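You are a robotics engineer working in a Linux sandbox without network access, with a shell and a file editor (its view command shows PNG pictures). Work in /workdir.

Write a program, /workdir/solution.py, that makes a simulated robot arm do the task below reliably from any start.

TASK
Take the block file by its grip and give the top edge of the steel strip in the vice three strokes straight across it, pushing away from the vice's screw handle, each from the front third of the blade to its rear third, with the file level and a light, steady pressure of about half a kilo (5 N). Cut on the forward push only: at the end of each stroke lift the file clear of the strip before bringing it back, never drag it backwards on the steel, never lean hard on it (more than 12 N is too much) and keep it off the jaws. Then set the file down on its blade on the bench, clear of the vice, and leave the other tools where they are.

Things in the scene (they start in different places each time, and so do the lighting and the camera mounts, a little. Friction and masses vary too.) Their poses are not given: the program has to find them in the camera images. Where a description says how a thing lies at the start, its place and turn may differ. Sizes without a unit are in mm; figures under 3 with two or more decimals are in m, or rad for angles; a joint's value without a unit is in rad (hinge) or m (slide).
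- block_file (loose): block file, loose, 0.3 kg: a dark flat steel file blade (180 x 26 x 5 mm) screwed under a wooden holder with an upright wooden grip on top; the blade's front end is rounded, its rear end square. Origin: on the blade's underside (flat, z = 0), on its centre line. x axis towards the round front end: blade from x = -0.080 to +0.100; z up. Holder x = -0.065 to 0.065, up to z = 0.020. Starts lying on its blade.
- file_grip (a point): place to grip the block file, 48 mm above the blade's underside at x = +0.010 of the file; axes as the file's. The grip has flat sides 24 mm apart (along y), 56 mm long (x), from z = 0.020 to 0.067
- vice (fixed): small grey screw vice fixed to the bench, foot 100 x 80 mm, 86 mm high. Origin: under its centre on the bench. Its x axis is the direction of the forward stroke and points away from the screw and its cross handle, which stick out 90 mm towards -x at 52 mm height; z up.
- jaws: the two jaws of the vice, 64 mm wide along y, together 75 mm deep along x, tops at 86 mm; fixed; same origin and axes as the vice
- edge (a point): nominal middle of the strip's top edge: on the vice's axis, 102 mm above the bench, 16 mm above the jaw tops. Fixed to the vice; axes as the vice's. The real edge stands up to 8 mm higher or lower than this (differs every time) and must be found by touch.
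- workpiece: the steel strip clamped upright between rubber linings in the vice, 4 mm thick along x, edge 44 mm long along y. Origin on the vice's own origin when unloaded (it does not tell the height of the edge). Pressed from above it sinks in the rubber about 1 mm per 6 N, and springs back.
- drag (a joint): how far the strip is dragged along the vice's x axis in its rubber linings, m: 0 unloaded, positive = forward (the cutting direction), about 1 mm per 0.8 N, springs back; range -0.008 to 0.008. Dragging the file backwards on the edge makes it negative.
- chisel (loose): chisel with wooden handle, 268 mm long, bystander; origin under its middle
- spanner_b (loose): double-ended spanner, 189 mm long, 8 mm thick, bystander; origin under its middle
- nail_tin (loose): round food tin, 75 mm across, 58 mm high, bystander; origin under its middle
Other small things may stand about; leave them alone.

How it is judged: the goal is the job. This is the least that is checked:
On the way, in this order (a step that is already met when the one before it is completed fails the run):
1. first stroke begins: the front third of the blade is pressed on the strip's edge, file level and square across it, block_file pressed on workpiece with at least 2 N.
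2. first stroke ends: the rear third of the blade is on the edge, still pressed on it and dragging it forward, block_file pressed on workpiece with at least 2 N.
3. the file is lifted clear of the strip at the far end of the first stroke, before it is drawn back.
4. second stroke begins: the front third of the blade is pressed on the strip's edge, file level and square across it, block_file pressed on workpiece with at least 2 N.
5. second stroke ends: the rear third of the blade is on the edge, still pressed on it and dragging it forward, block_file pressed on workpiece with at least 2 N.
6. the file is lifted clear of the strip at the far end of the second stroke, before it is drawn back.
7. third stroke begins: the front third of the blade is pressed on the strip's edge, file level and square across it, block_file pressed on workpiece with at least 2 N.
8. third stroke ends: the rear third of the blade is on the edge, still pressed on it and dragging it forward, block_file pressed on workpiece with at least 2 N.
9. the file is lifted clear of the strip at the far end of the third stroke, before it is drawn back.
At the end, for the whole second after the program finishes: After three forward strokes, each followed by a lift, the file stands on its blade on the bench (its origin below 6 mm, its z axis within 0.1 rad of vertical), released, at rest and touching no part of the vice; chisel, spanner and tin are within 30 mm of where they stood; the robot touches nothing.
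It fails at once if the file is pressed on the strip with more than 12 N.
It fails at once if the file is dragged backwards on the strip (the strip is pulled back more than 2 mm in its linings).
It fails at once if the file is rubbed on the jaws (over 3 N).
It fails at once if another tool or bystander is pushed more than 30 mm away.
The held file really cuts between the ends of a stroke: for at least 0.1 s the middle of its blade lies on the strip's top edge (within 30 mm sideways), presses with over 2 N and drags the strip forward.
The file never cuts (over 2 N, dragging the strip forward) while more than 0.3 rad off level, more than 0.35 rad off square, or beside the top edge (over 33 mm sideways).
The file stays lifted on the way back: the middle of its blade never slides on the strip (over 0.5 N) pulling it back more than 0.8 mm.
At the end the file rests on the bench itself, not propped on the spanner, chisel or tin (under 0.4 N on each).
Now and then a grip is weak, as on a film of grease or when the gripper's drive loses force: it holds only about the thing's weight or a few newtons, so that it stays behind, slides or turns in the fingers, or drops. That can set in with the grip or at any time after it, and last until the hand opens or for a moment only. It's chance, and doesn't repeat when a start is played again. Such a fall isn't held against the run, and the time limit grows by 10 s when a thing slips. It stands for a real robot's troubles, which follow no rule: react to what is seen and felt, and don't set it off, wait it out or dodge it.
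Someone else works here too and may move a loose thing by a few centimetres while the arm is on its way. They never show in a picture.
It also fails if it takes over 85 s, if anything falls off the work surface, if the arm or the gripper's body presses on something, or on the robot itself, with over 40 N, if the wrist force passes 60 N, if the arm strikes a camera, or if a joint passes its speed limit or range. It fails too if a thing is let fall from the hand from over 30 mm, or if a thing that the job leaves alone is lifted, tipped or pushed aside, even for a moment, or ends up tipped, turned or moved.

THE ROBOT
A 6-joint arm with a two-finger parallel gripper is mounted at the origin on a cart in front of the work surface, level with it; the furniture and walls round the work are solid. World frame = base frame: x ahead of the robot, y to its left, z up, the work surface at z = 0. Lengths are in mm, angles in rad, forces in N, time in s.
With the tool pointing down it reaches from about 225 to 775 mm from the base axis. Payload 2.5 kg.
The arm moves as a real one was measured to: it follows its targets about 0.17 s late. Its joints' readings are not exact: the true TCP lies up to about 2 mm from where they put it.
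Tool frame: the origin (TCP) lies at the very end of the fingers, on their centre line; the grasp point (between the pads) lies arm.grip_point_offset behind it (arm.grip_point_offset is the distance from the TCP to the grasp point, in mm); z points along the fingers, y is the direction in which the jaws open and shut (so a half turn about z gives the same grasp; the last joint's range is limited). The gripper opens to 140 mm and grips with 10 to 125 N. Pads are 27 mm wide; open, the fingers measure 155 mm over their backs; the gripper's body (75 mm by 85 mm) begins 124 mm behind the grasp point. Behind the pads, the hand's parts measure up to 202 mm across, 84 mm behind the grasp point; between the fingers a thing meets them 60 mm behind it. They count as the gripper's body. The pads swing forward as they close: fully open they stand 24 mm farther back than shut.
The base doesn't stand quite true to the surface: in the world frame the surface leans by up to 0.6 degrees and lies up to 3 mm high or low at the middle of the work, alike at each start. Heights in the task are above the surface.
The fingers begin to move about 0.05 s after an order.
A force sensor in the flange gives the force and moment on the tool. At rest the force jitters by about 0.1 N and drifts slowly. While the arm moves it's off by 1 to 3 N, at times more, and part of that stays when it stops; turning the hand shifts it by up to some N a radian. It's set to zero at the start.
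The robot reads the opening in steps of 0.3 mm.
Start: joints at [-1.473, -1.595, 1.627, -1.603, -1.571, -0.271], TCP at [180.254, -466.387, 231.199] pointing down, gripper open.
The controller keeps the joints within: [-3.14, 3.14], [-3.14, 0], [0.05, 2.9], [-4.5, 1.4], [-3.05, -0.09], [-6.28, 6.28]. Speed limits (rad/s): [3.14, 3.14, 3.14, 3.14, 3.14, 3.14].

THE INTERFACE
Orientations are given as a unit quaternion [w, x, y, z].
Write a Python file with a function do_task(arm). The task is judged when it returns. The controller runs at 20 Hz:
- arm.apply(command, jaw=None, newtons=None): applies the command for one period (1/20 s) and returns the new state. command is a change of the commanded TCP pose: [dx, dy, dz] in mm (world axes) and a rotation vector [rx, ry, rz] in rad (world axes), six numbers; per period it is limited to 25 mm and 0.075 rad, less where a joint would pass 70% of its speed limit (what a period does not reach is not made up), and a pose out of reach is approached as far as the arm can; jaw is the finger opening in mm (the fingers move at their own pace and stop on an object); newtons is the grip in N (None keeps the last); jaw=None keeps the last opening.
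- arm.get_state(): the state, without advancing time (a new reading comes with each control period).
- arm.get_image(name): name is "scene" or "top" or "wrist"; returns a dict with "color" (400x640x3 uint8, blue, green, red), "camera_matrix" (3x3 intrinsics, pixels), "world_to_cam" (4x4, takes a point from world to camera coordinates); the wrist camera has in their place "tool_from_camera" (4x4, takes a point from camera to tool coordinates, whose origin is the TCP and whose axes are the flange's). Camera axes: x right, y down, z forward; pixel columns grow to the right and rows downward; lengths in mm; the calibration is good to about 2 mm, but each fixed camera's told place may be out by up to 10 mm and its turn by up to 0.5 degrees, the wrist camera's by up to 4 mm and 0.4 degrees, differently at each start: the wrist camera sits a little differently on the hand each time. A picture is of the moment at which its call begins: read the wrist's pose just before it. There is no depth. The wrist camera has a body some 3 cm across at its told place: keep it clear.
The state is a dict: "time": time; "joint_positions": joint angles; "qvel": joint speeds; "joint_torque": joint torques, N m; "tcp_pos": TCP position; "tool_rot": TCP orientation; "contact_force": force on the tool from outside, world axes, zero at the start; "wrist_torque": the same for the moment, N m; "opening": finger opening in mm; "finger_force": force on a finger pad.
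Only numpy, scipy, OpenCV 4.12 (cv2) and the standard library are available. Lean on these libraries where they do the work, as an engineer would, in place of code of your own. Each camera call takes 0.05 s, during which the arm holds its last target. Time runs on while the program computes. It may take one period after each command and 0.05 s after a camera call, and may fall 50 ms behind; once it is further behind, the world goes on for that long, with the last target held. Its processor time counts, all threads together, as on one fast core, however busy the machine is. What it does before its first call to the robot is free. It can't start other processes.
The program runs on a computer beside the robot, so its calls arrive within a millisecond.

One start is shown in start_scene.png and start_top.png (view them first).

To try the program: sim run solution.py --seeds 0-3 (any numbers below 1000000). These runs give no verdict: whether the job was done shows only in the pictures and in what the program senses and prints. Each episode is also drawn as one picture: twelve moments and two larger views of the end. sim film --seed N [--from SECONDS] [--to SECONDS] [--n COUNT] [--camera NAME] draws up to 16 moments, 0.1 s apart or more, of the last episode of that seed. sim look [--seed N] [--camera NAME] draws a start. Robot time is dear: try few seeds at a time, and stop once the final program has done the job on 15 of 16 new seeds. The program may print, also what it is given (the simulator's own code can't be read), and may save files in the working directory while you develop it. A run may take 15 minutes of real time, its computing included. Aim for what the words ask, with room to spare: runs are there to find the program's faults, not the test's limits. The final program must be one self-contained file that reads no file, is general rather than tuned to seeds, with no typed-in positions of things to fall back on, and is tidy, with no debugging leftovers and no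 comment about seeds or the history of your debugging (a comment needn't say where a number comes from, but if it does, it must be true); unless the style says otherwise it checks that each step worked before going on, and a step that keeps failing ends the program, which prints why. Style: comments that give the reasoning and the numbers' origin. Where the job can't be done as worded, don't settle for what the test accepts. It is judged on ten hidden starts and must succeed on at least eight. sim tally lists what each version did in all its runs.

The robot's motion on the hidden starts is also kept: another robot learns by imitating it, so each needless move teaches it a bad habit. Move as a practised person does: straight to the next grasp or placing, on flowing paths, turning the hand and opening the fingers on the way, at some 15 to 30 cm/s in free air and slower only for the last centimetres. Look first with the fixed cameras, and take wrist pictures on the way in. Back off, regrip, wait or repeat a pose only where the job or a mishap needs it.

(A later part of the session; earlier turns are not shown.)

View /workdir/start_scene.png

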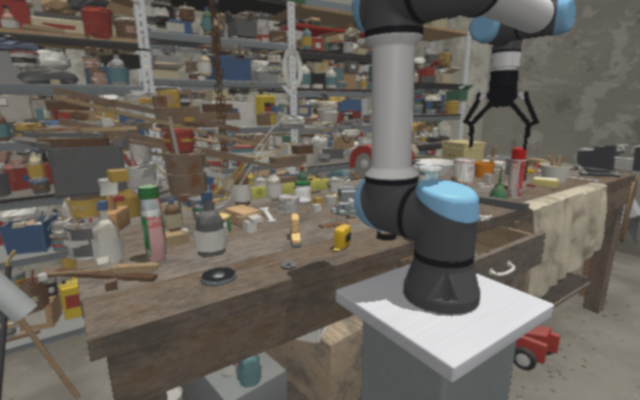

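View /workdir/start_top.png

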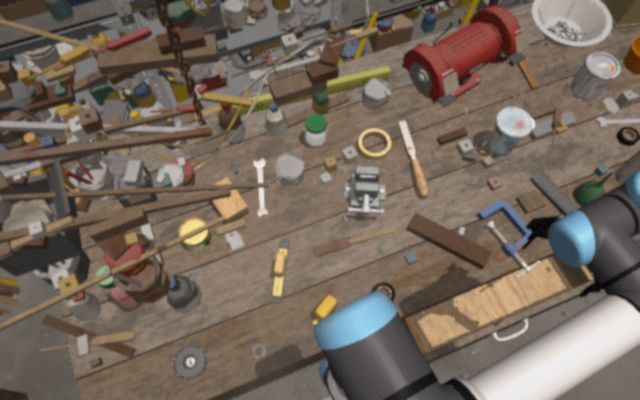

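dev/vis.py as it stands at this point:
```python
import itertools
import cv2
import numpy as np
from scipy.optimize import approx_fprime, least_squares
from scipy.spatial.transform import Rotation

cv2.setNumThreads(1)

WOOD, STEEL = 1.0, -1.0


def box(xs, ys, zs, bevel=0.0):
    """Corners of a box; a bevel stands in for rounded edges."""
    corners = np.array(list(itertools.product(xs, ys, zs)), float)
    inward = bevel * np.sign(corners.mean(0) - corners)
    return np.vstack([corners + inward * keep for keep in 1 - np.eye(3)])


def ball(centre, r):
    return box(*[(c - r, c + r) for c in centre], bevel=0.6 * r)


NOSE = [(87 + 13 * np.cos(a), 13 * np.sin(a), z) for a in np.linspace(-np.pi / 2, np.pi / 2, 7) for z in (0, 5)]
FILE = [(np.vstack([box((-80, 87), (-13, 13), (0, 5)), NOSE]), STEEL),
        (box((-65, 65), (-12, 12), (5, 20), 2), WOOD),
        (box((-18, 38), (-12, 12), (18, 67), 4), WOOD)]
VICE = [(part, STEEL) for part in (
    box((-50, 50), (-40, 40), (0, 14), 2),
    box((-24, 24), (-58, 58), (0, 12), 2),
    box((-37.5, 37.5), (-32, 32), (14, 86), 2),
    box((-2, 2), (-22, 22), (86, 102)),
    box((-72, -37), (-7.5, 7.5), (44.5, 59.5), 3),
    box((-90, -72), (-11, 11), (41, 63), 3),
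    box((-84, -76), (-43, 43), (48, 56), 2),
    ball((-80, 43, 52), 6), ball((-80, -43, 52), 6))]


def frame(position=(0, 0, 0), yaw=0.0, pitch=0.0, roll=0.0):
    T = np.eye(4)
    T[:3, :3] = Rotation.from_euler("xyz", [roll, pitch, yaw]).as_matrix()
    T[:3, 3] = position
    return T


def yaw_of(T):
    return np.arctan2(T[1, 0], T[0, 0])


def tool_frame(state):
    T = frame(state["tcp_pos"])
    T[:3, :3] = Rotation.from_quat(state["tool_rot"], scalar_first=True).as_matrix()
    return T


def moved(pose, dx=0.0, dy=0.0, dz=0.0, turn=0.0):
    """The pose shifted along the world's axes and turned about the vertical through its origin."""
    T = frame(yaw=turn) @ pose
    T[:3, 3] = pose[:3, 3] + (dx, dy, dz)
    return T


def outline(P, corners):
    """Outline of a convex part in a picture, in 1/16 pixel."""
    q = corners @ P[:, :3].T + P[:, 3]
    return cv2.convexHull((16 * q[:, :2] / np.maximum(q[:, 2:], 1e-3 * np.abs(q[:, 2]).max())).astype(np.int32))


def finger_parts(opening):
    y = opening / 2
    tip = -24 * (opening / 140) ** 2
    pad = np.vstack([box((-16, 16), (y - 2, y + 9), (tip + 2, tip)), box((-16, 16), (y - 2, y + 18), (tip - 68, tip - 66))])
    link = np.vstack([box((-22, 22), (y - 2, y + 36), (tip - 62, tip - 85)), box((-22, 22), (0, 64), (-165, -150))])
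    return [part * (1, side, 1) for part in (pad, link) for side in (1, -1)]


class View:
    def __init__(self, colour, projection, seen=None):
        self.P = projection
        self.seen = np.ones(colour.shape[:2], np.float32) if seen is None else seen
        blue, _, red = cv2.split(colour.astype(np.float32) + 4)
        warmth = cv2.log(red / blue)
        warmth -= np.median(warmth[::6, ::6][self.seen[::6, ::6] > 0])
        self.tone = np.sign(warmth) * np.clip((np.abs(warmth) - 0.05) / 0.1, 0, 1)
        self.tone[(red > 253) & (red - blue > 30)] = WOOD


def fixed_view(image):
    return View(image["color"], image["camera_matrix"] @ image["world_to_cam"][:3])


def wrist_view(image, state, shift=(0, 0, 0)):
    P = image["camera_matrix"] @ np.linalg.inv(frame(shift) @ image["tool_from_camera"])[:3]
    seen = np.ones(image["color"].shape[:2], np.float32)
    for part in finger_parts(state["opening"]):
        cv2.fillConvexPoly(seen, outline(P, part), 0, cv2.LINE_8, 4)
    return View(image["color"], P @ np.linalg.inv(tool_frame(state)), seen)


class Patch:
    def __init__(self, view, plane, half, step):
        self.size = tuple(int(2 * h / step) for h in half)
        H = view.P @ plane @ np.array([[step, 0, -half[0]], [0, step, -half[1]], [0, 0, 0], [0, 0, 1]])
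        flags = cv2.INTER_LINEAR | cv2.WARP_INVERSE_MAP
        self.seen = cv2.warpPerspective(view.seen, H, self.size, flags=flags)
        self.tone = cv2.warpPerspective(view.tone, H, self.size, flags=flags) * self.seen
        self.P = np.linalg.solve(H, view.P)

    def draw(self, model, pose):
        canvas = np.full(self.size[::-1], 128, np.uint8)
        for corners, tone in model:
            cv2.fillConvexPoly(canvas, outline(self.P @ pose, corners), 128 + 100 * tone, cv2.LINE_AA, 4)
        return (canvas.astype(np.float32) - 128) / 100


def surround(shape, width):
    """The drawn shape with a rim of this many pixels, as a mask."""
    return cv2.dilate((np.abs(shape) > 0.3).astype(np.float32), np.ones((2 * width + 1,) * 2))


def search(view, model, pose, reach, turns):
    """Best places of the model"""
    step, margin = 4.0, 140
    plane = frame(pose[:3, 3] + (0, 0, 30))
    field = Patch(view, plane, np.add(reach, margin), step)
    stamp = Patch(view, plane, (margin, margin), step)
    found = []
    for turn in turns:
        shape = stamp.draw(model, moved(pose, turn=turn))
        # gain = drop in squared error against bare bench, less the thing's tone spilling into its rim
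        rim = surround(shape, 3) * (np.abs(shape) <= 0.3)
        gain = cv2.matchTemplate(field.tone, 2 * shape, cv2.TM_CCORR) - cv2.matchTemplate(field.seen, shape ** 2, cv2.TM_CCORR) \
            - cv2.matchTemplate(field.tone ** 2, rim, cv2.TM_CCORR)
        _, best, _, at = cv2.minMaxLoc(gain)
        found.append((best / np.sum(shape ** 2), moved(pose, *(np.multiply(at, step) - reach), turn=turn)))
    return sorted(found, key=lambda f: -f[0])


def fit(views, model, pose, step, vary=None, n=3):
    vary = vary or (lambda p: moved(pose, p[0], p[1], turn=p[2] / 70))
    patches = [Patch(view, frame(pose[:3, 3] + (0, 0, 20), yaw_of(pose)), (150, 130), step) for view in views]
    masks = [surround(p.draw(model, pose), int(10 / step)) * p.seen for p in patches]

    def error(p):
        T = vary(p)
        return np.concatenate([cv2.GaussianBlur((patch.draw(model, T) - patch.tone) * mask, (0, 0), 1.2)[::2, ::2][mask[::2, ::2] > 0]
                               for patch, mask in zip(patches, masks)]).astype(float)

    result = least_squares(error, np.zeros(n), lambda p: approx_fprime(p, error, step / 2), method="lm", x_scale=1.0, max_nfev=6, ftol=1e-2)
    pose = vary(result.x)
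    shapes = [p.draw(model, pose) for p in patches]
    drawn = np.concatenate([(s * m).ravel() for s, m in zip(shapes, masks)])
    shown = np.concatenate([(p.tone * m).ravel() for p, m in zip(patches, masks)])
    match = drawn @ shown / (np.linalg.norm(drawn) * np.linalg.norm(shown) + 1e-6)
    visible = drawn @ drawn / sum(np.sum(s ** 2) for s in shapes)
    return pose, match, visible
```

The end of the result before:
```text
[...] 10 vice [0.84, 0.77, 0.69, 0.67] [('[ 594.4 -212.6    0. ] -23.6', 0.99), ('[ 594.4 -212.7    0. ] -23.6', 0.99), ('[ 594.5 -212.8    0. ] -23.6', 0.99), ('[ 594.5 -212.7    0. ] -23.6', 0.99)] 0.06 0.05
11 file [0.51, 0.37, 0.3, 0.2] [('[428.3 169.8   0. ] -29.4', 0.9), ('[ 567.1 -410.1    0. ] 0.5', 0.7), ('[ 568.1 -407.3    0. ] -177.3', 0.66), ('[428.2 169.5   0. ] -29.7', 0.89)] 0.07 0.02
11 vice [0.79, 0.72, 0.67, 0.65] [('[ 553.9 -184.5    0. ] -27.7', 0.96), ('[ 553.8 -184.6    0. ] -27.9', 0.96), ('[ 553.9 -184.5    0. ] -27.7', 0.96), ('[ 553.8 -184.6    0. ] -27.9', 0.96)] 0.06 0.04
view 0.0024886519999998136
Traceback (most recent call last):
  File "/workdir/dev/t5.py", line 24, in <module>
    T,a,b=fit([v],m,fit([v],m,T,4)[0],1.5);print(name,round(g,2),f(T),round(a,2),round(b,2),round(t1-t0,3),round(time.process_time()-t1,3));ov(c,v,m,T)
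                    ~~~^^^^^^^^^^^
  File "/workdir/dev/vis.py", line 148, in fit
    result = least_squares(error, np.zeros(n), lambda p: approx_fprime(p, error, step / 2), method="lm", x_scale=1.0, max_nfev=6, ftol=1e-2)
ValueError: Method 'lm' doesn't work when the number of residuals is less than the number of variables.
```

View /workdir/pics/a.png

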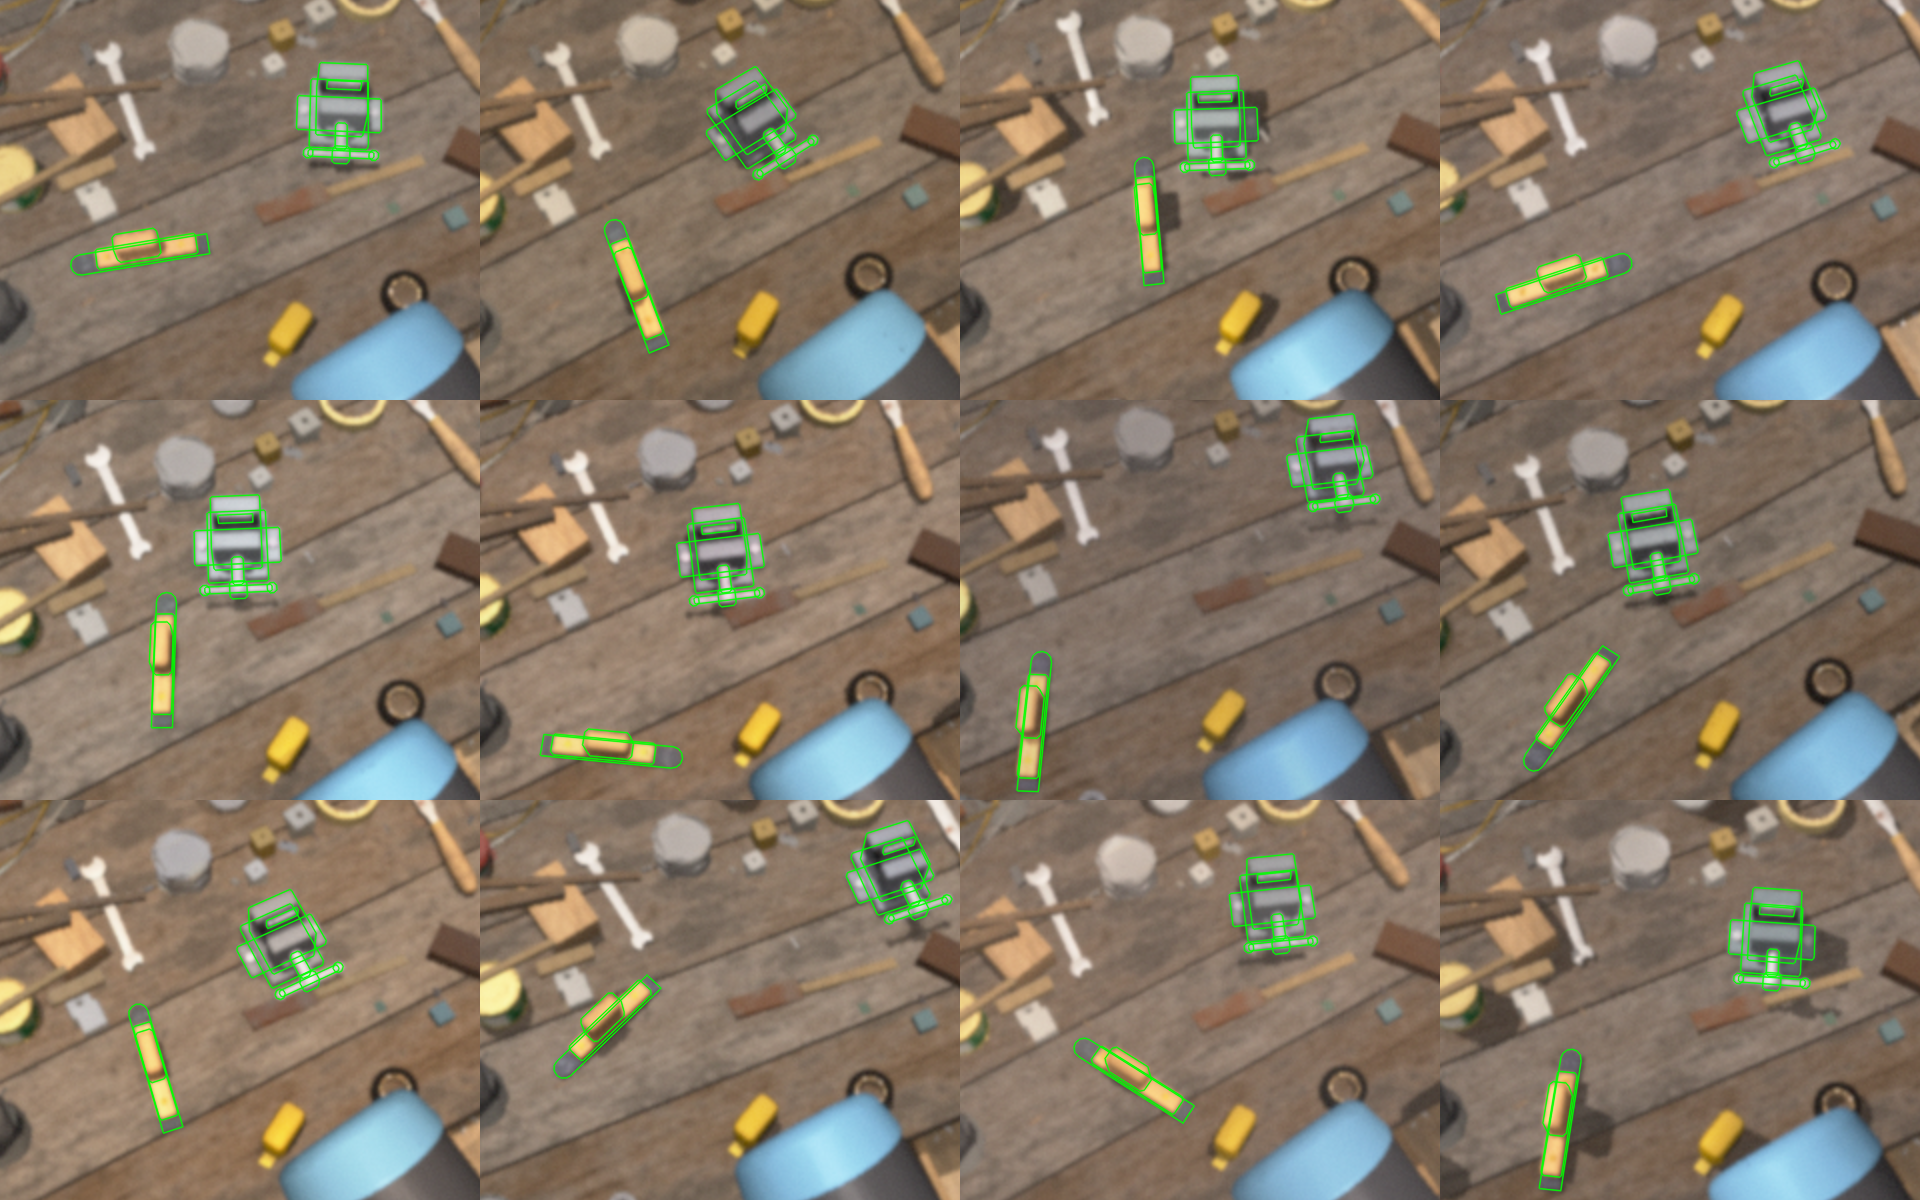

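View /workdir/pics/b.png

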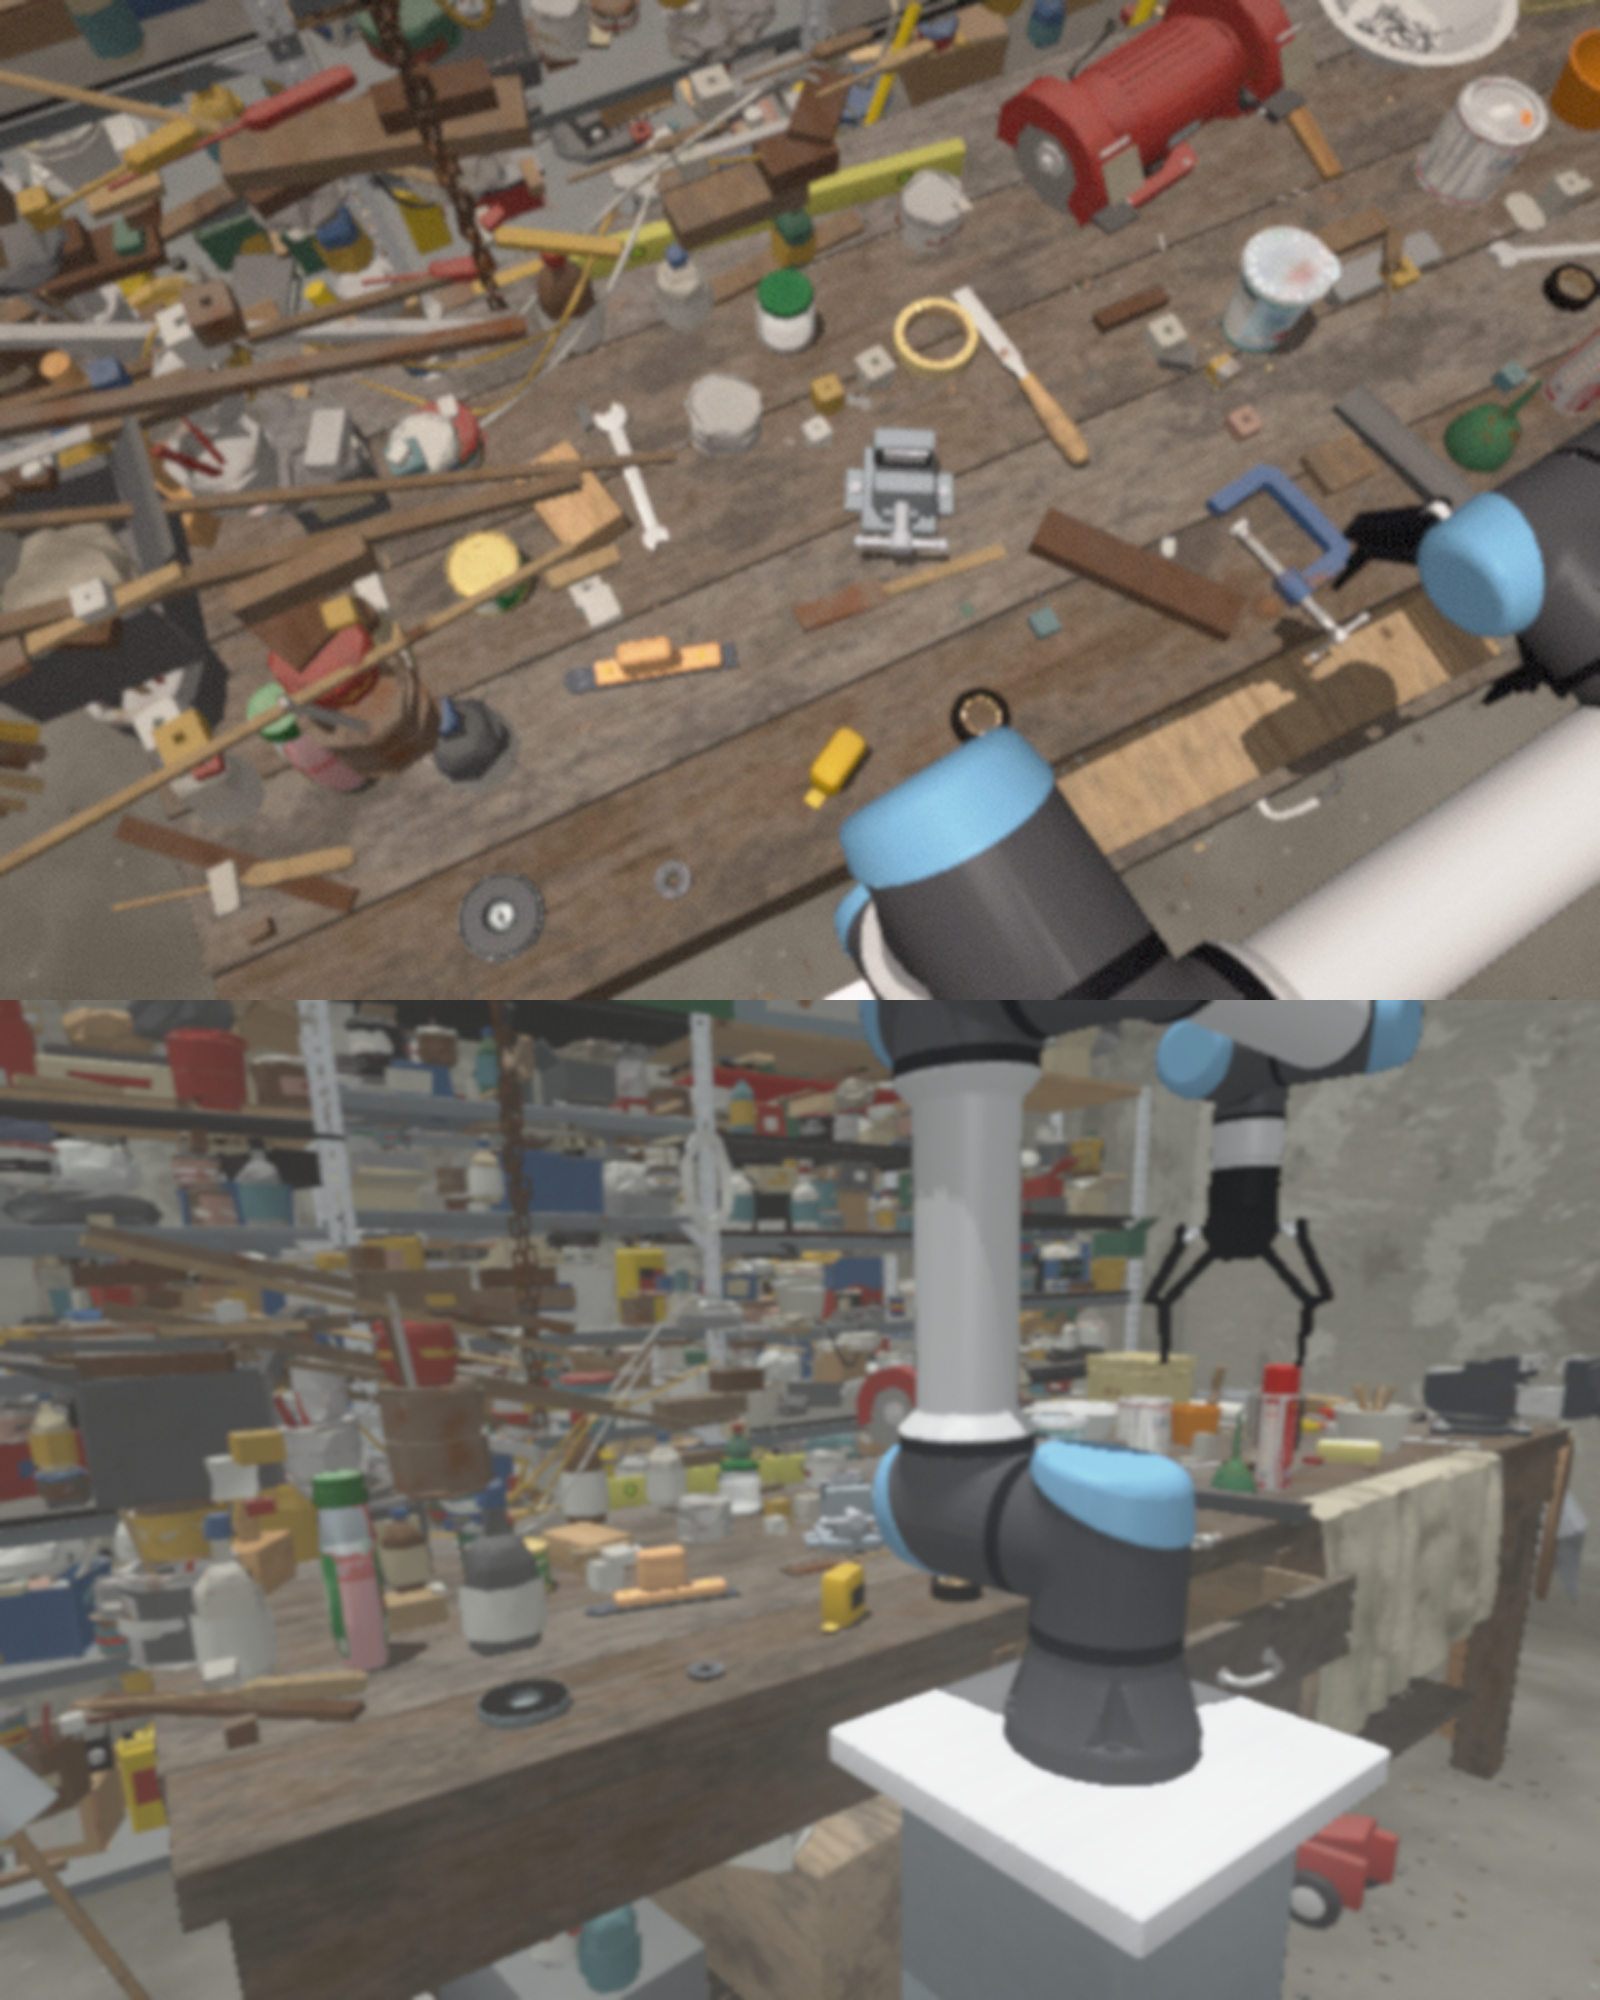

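```bash
cd /workdir; python3 - <<'E'
s=open('dev/vis.py').read()
s=s.replace("self.tone = np.sign(warmth) * np.clip((np.abs(warmth) - 0.05) / 0.1, 0, 1)","self.tone = np.interp(warmth, (-0.14, -0.06, 0.13, 0.23), (STEEL, 0, 0, WOOD)).astype(np.float32)")
s=s.replace("(red > 253) & (red - blue > 30)","(red > 249) & (warmth > 0.03)")
s=s.replace("    def error(p):","    if sum(m[::2, ::2].sum() for m in masks) < 20:\n        return pose, 0.0, 0.0\n\n    def error(p):")
open('dev/vis.py','w').write(s)
E
python3 dev/t5.py | grep -v '^[0-9]* vice' | cut -c1-250
```

View /workdir/pics/b.png

```text
0 file [0.62, 0.56, 0.41, 0.31] [('[518.8 112.1   0. ] 74.6', 0.96), ('[518.8 112.3   0. ] 74.5', 0.96), ('[519.6 114.9   0. ] -106.2', 0.84), ('[519.6 115.    0. ] -106.5', 0.84)] 0.07 0.03
1 file [0.63, 0.42, 0.3, 0.17] [('[444.3 117.5   0. ] -7.4', 0.96), ('[445.9 117.3   0. ] 173.4', 0.87), ('[444.4 117.2   0. ] -7.0', 0.97), ('[445.8 117.4   0. ] 173.9', 0.87)] 0.07 0.03
2 file [0.85, 0.62, 0.26, 0.26] [('[520.2  43.4   0. ] -20.3', 0.97), ('[521.4  42.7   0. ] 160.1', 0.9), ('[520.1  43.3   0. ] -20.4', 0.98), ('[520.   43.4   0. ] -20.9', 0.98)] 0.07 0.03
3 file [0.62, 0.43, 0.4, 0.3] [('[483.3 151.5   0. ] -97.0', 0.95), ('[483.1 149.5   0. ] 84.2', 0.85), ('[483.2 151.6   0. ] -97.1', 0.96), ('[483.2 149.7   0. ] 84.6', 0.85)] 0.07 0.03
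4 file [0.68, 0.49, 0.42, 0.32] [('[498.6  84.7   0. ] -27.4', 0.95), ('[500.2  83.8   0. ] 153.6', 0.87), ('[498.5  84.6   0. ] -27.4', 0.96), ('[500.  84.   0.] 153.8', 0.87)] 0.07 0.03
5 file [0.4, 0.37, 0.25, 0.21] [('[406.9 179.2   0. ] -122.3', 0.93), ('[ 582.6 -377.1    0. ] -13.1', 0.74), ('[406.  177.6   0. ] 58.8', 0.84), ('[ 583.6 -376.9    0. ] -11.7', 0.72)] 0.06 0.03
6 file [0.57, 0.48, 0.35, 0.33] [('[429.4 216.    0. ] -25.8', 0.93), ('[429.4 216.2   0. ] -25.8', 0.93), ('[431.3 215.4   0. ] 155.7', 0.84), ('[ 568.5 -399.8    0. ] -7.0', 0.71)] 0.07 0.03
7 file [0.63, 0.51, 0.41, 0.41] [('[471.9 128.1   0. ] 115.9', 0.95), ('[472.1 128.5   0. ] 115.8', 0.97), ('[ 550.8 -410.7    0. ] -20.6', 0.74), ('[471.6 130.2   0. ] -63.7', 0.85)] 0.07 0.03
8 file [0.71, 0.48, 0.23, 0.18] [('[491.7  95.3   0. ] -10.0', 0.97), ('[493.5  95.3   0. ] 170.7', 0.88), ('[491.7  95.6   0. ] -10.3', 0.97), ('[ 572.2 -412.5    0. ] 0.8', 0.66)] 0.07 0.03
9 file [0.69, 0.57, 0.48, 0.33] [('[552.6 120.    0. ] 113.7', 0.96), ('[552.7 119.8   0. ] 114.1', 0.96), ('[551.9 121.6   0. ] -66.8', 0.86), ('[551.7 121.9   0. ] -67.0', 0.86)] 0.07 0.03
10 file [0.58, 0.46, 0.38, 0.32] [('[464.5  71.6   0. ] 27.2', 0.96), ('[464.7  71.8   0. ] 27.5', 0.96), ('[466.4  72.4   0. ] -153.5', 0.87), ('[466.2  72.4   0. ] -153.7', 0.86)] 0.07 0.03
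11 file [0.67, 0.42, 0.3, 0.27] [('[428.  170.1   0. ] -29.4', 0.95), ('[430.1 168.6   0. ] 152.8', 0.8), ('[428.1 170.1   0. ] -29.4', 0.94), ('[ 566.5 -411.6    0. ] -1.0', 0.71)] 0.07 0.03
view 0.0032813730000000874
file 0.0 [566.8  60.1   0. ] 74.6 0.0 0.0 0.003 0.001
vice 0.79 [ 583.2 -201.2    0. ] -27.9 0.98 1.0 0.003 0.013
view 0.0024890320000001687
file 0.0 [458.8 116.1   0. ] 74.6 0.0 0.0 0.002 0.001
vice 0.77 [ 583.3 -203.2    0. ] -27.8 0.97 1.0 0.002 0.01
view 0.002371821999999746
file 0.11 [506.8 113.4   0. ] 73.7 0.95 0.14 0.002 0.008
vice 0.75 [ 583.1 -203.4    0. ] -27.9 0.97 1.0 0.002 0.01
view 0.002516941000000106
file 0.0 [458.8 132.1   0. ] 74.6 0.0 0.0 0.003 0.001
vice 0.78 [ 584.3 -202.3    0. ] -27.7 0.98 1.0 0.002 0.011
view 0.002480452000000355
file 0.22 [509.  112.5   0. ] 75.7 0.96 0.28 0.003 0.008
vice 0.72 [ 583.3 -202.6    0. ] -27.5 0.97 1.0 0.003 0.011
view 0.0025132719999998443
file 0.54 [512.  116.4   0. ] 75.5 0.95 0.79 0.003 0.009
vice 0.18 [ 585.  -202.1    0. ] -27.6 0.97 0.25 0.002 0.016
view 0.002605631999999858
file 0.6 [513.4 114.4   0. ] 75.1 0.94 1.0 0.003 0.01
vice 0.0 [ 528.4 -253.5    0. ] -28.3 0.0 0.0 0.002 0.001
view 0.0025314819999997518
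file 0.58 [512.7 114.6   0. ] 75.2 0.93 1.0 0.003 0.008
vice 0.0 [ 624.4 -205.5    0. ] -28.3 0.0 0.0 0.002 0.001
```

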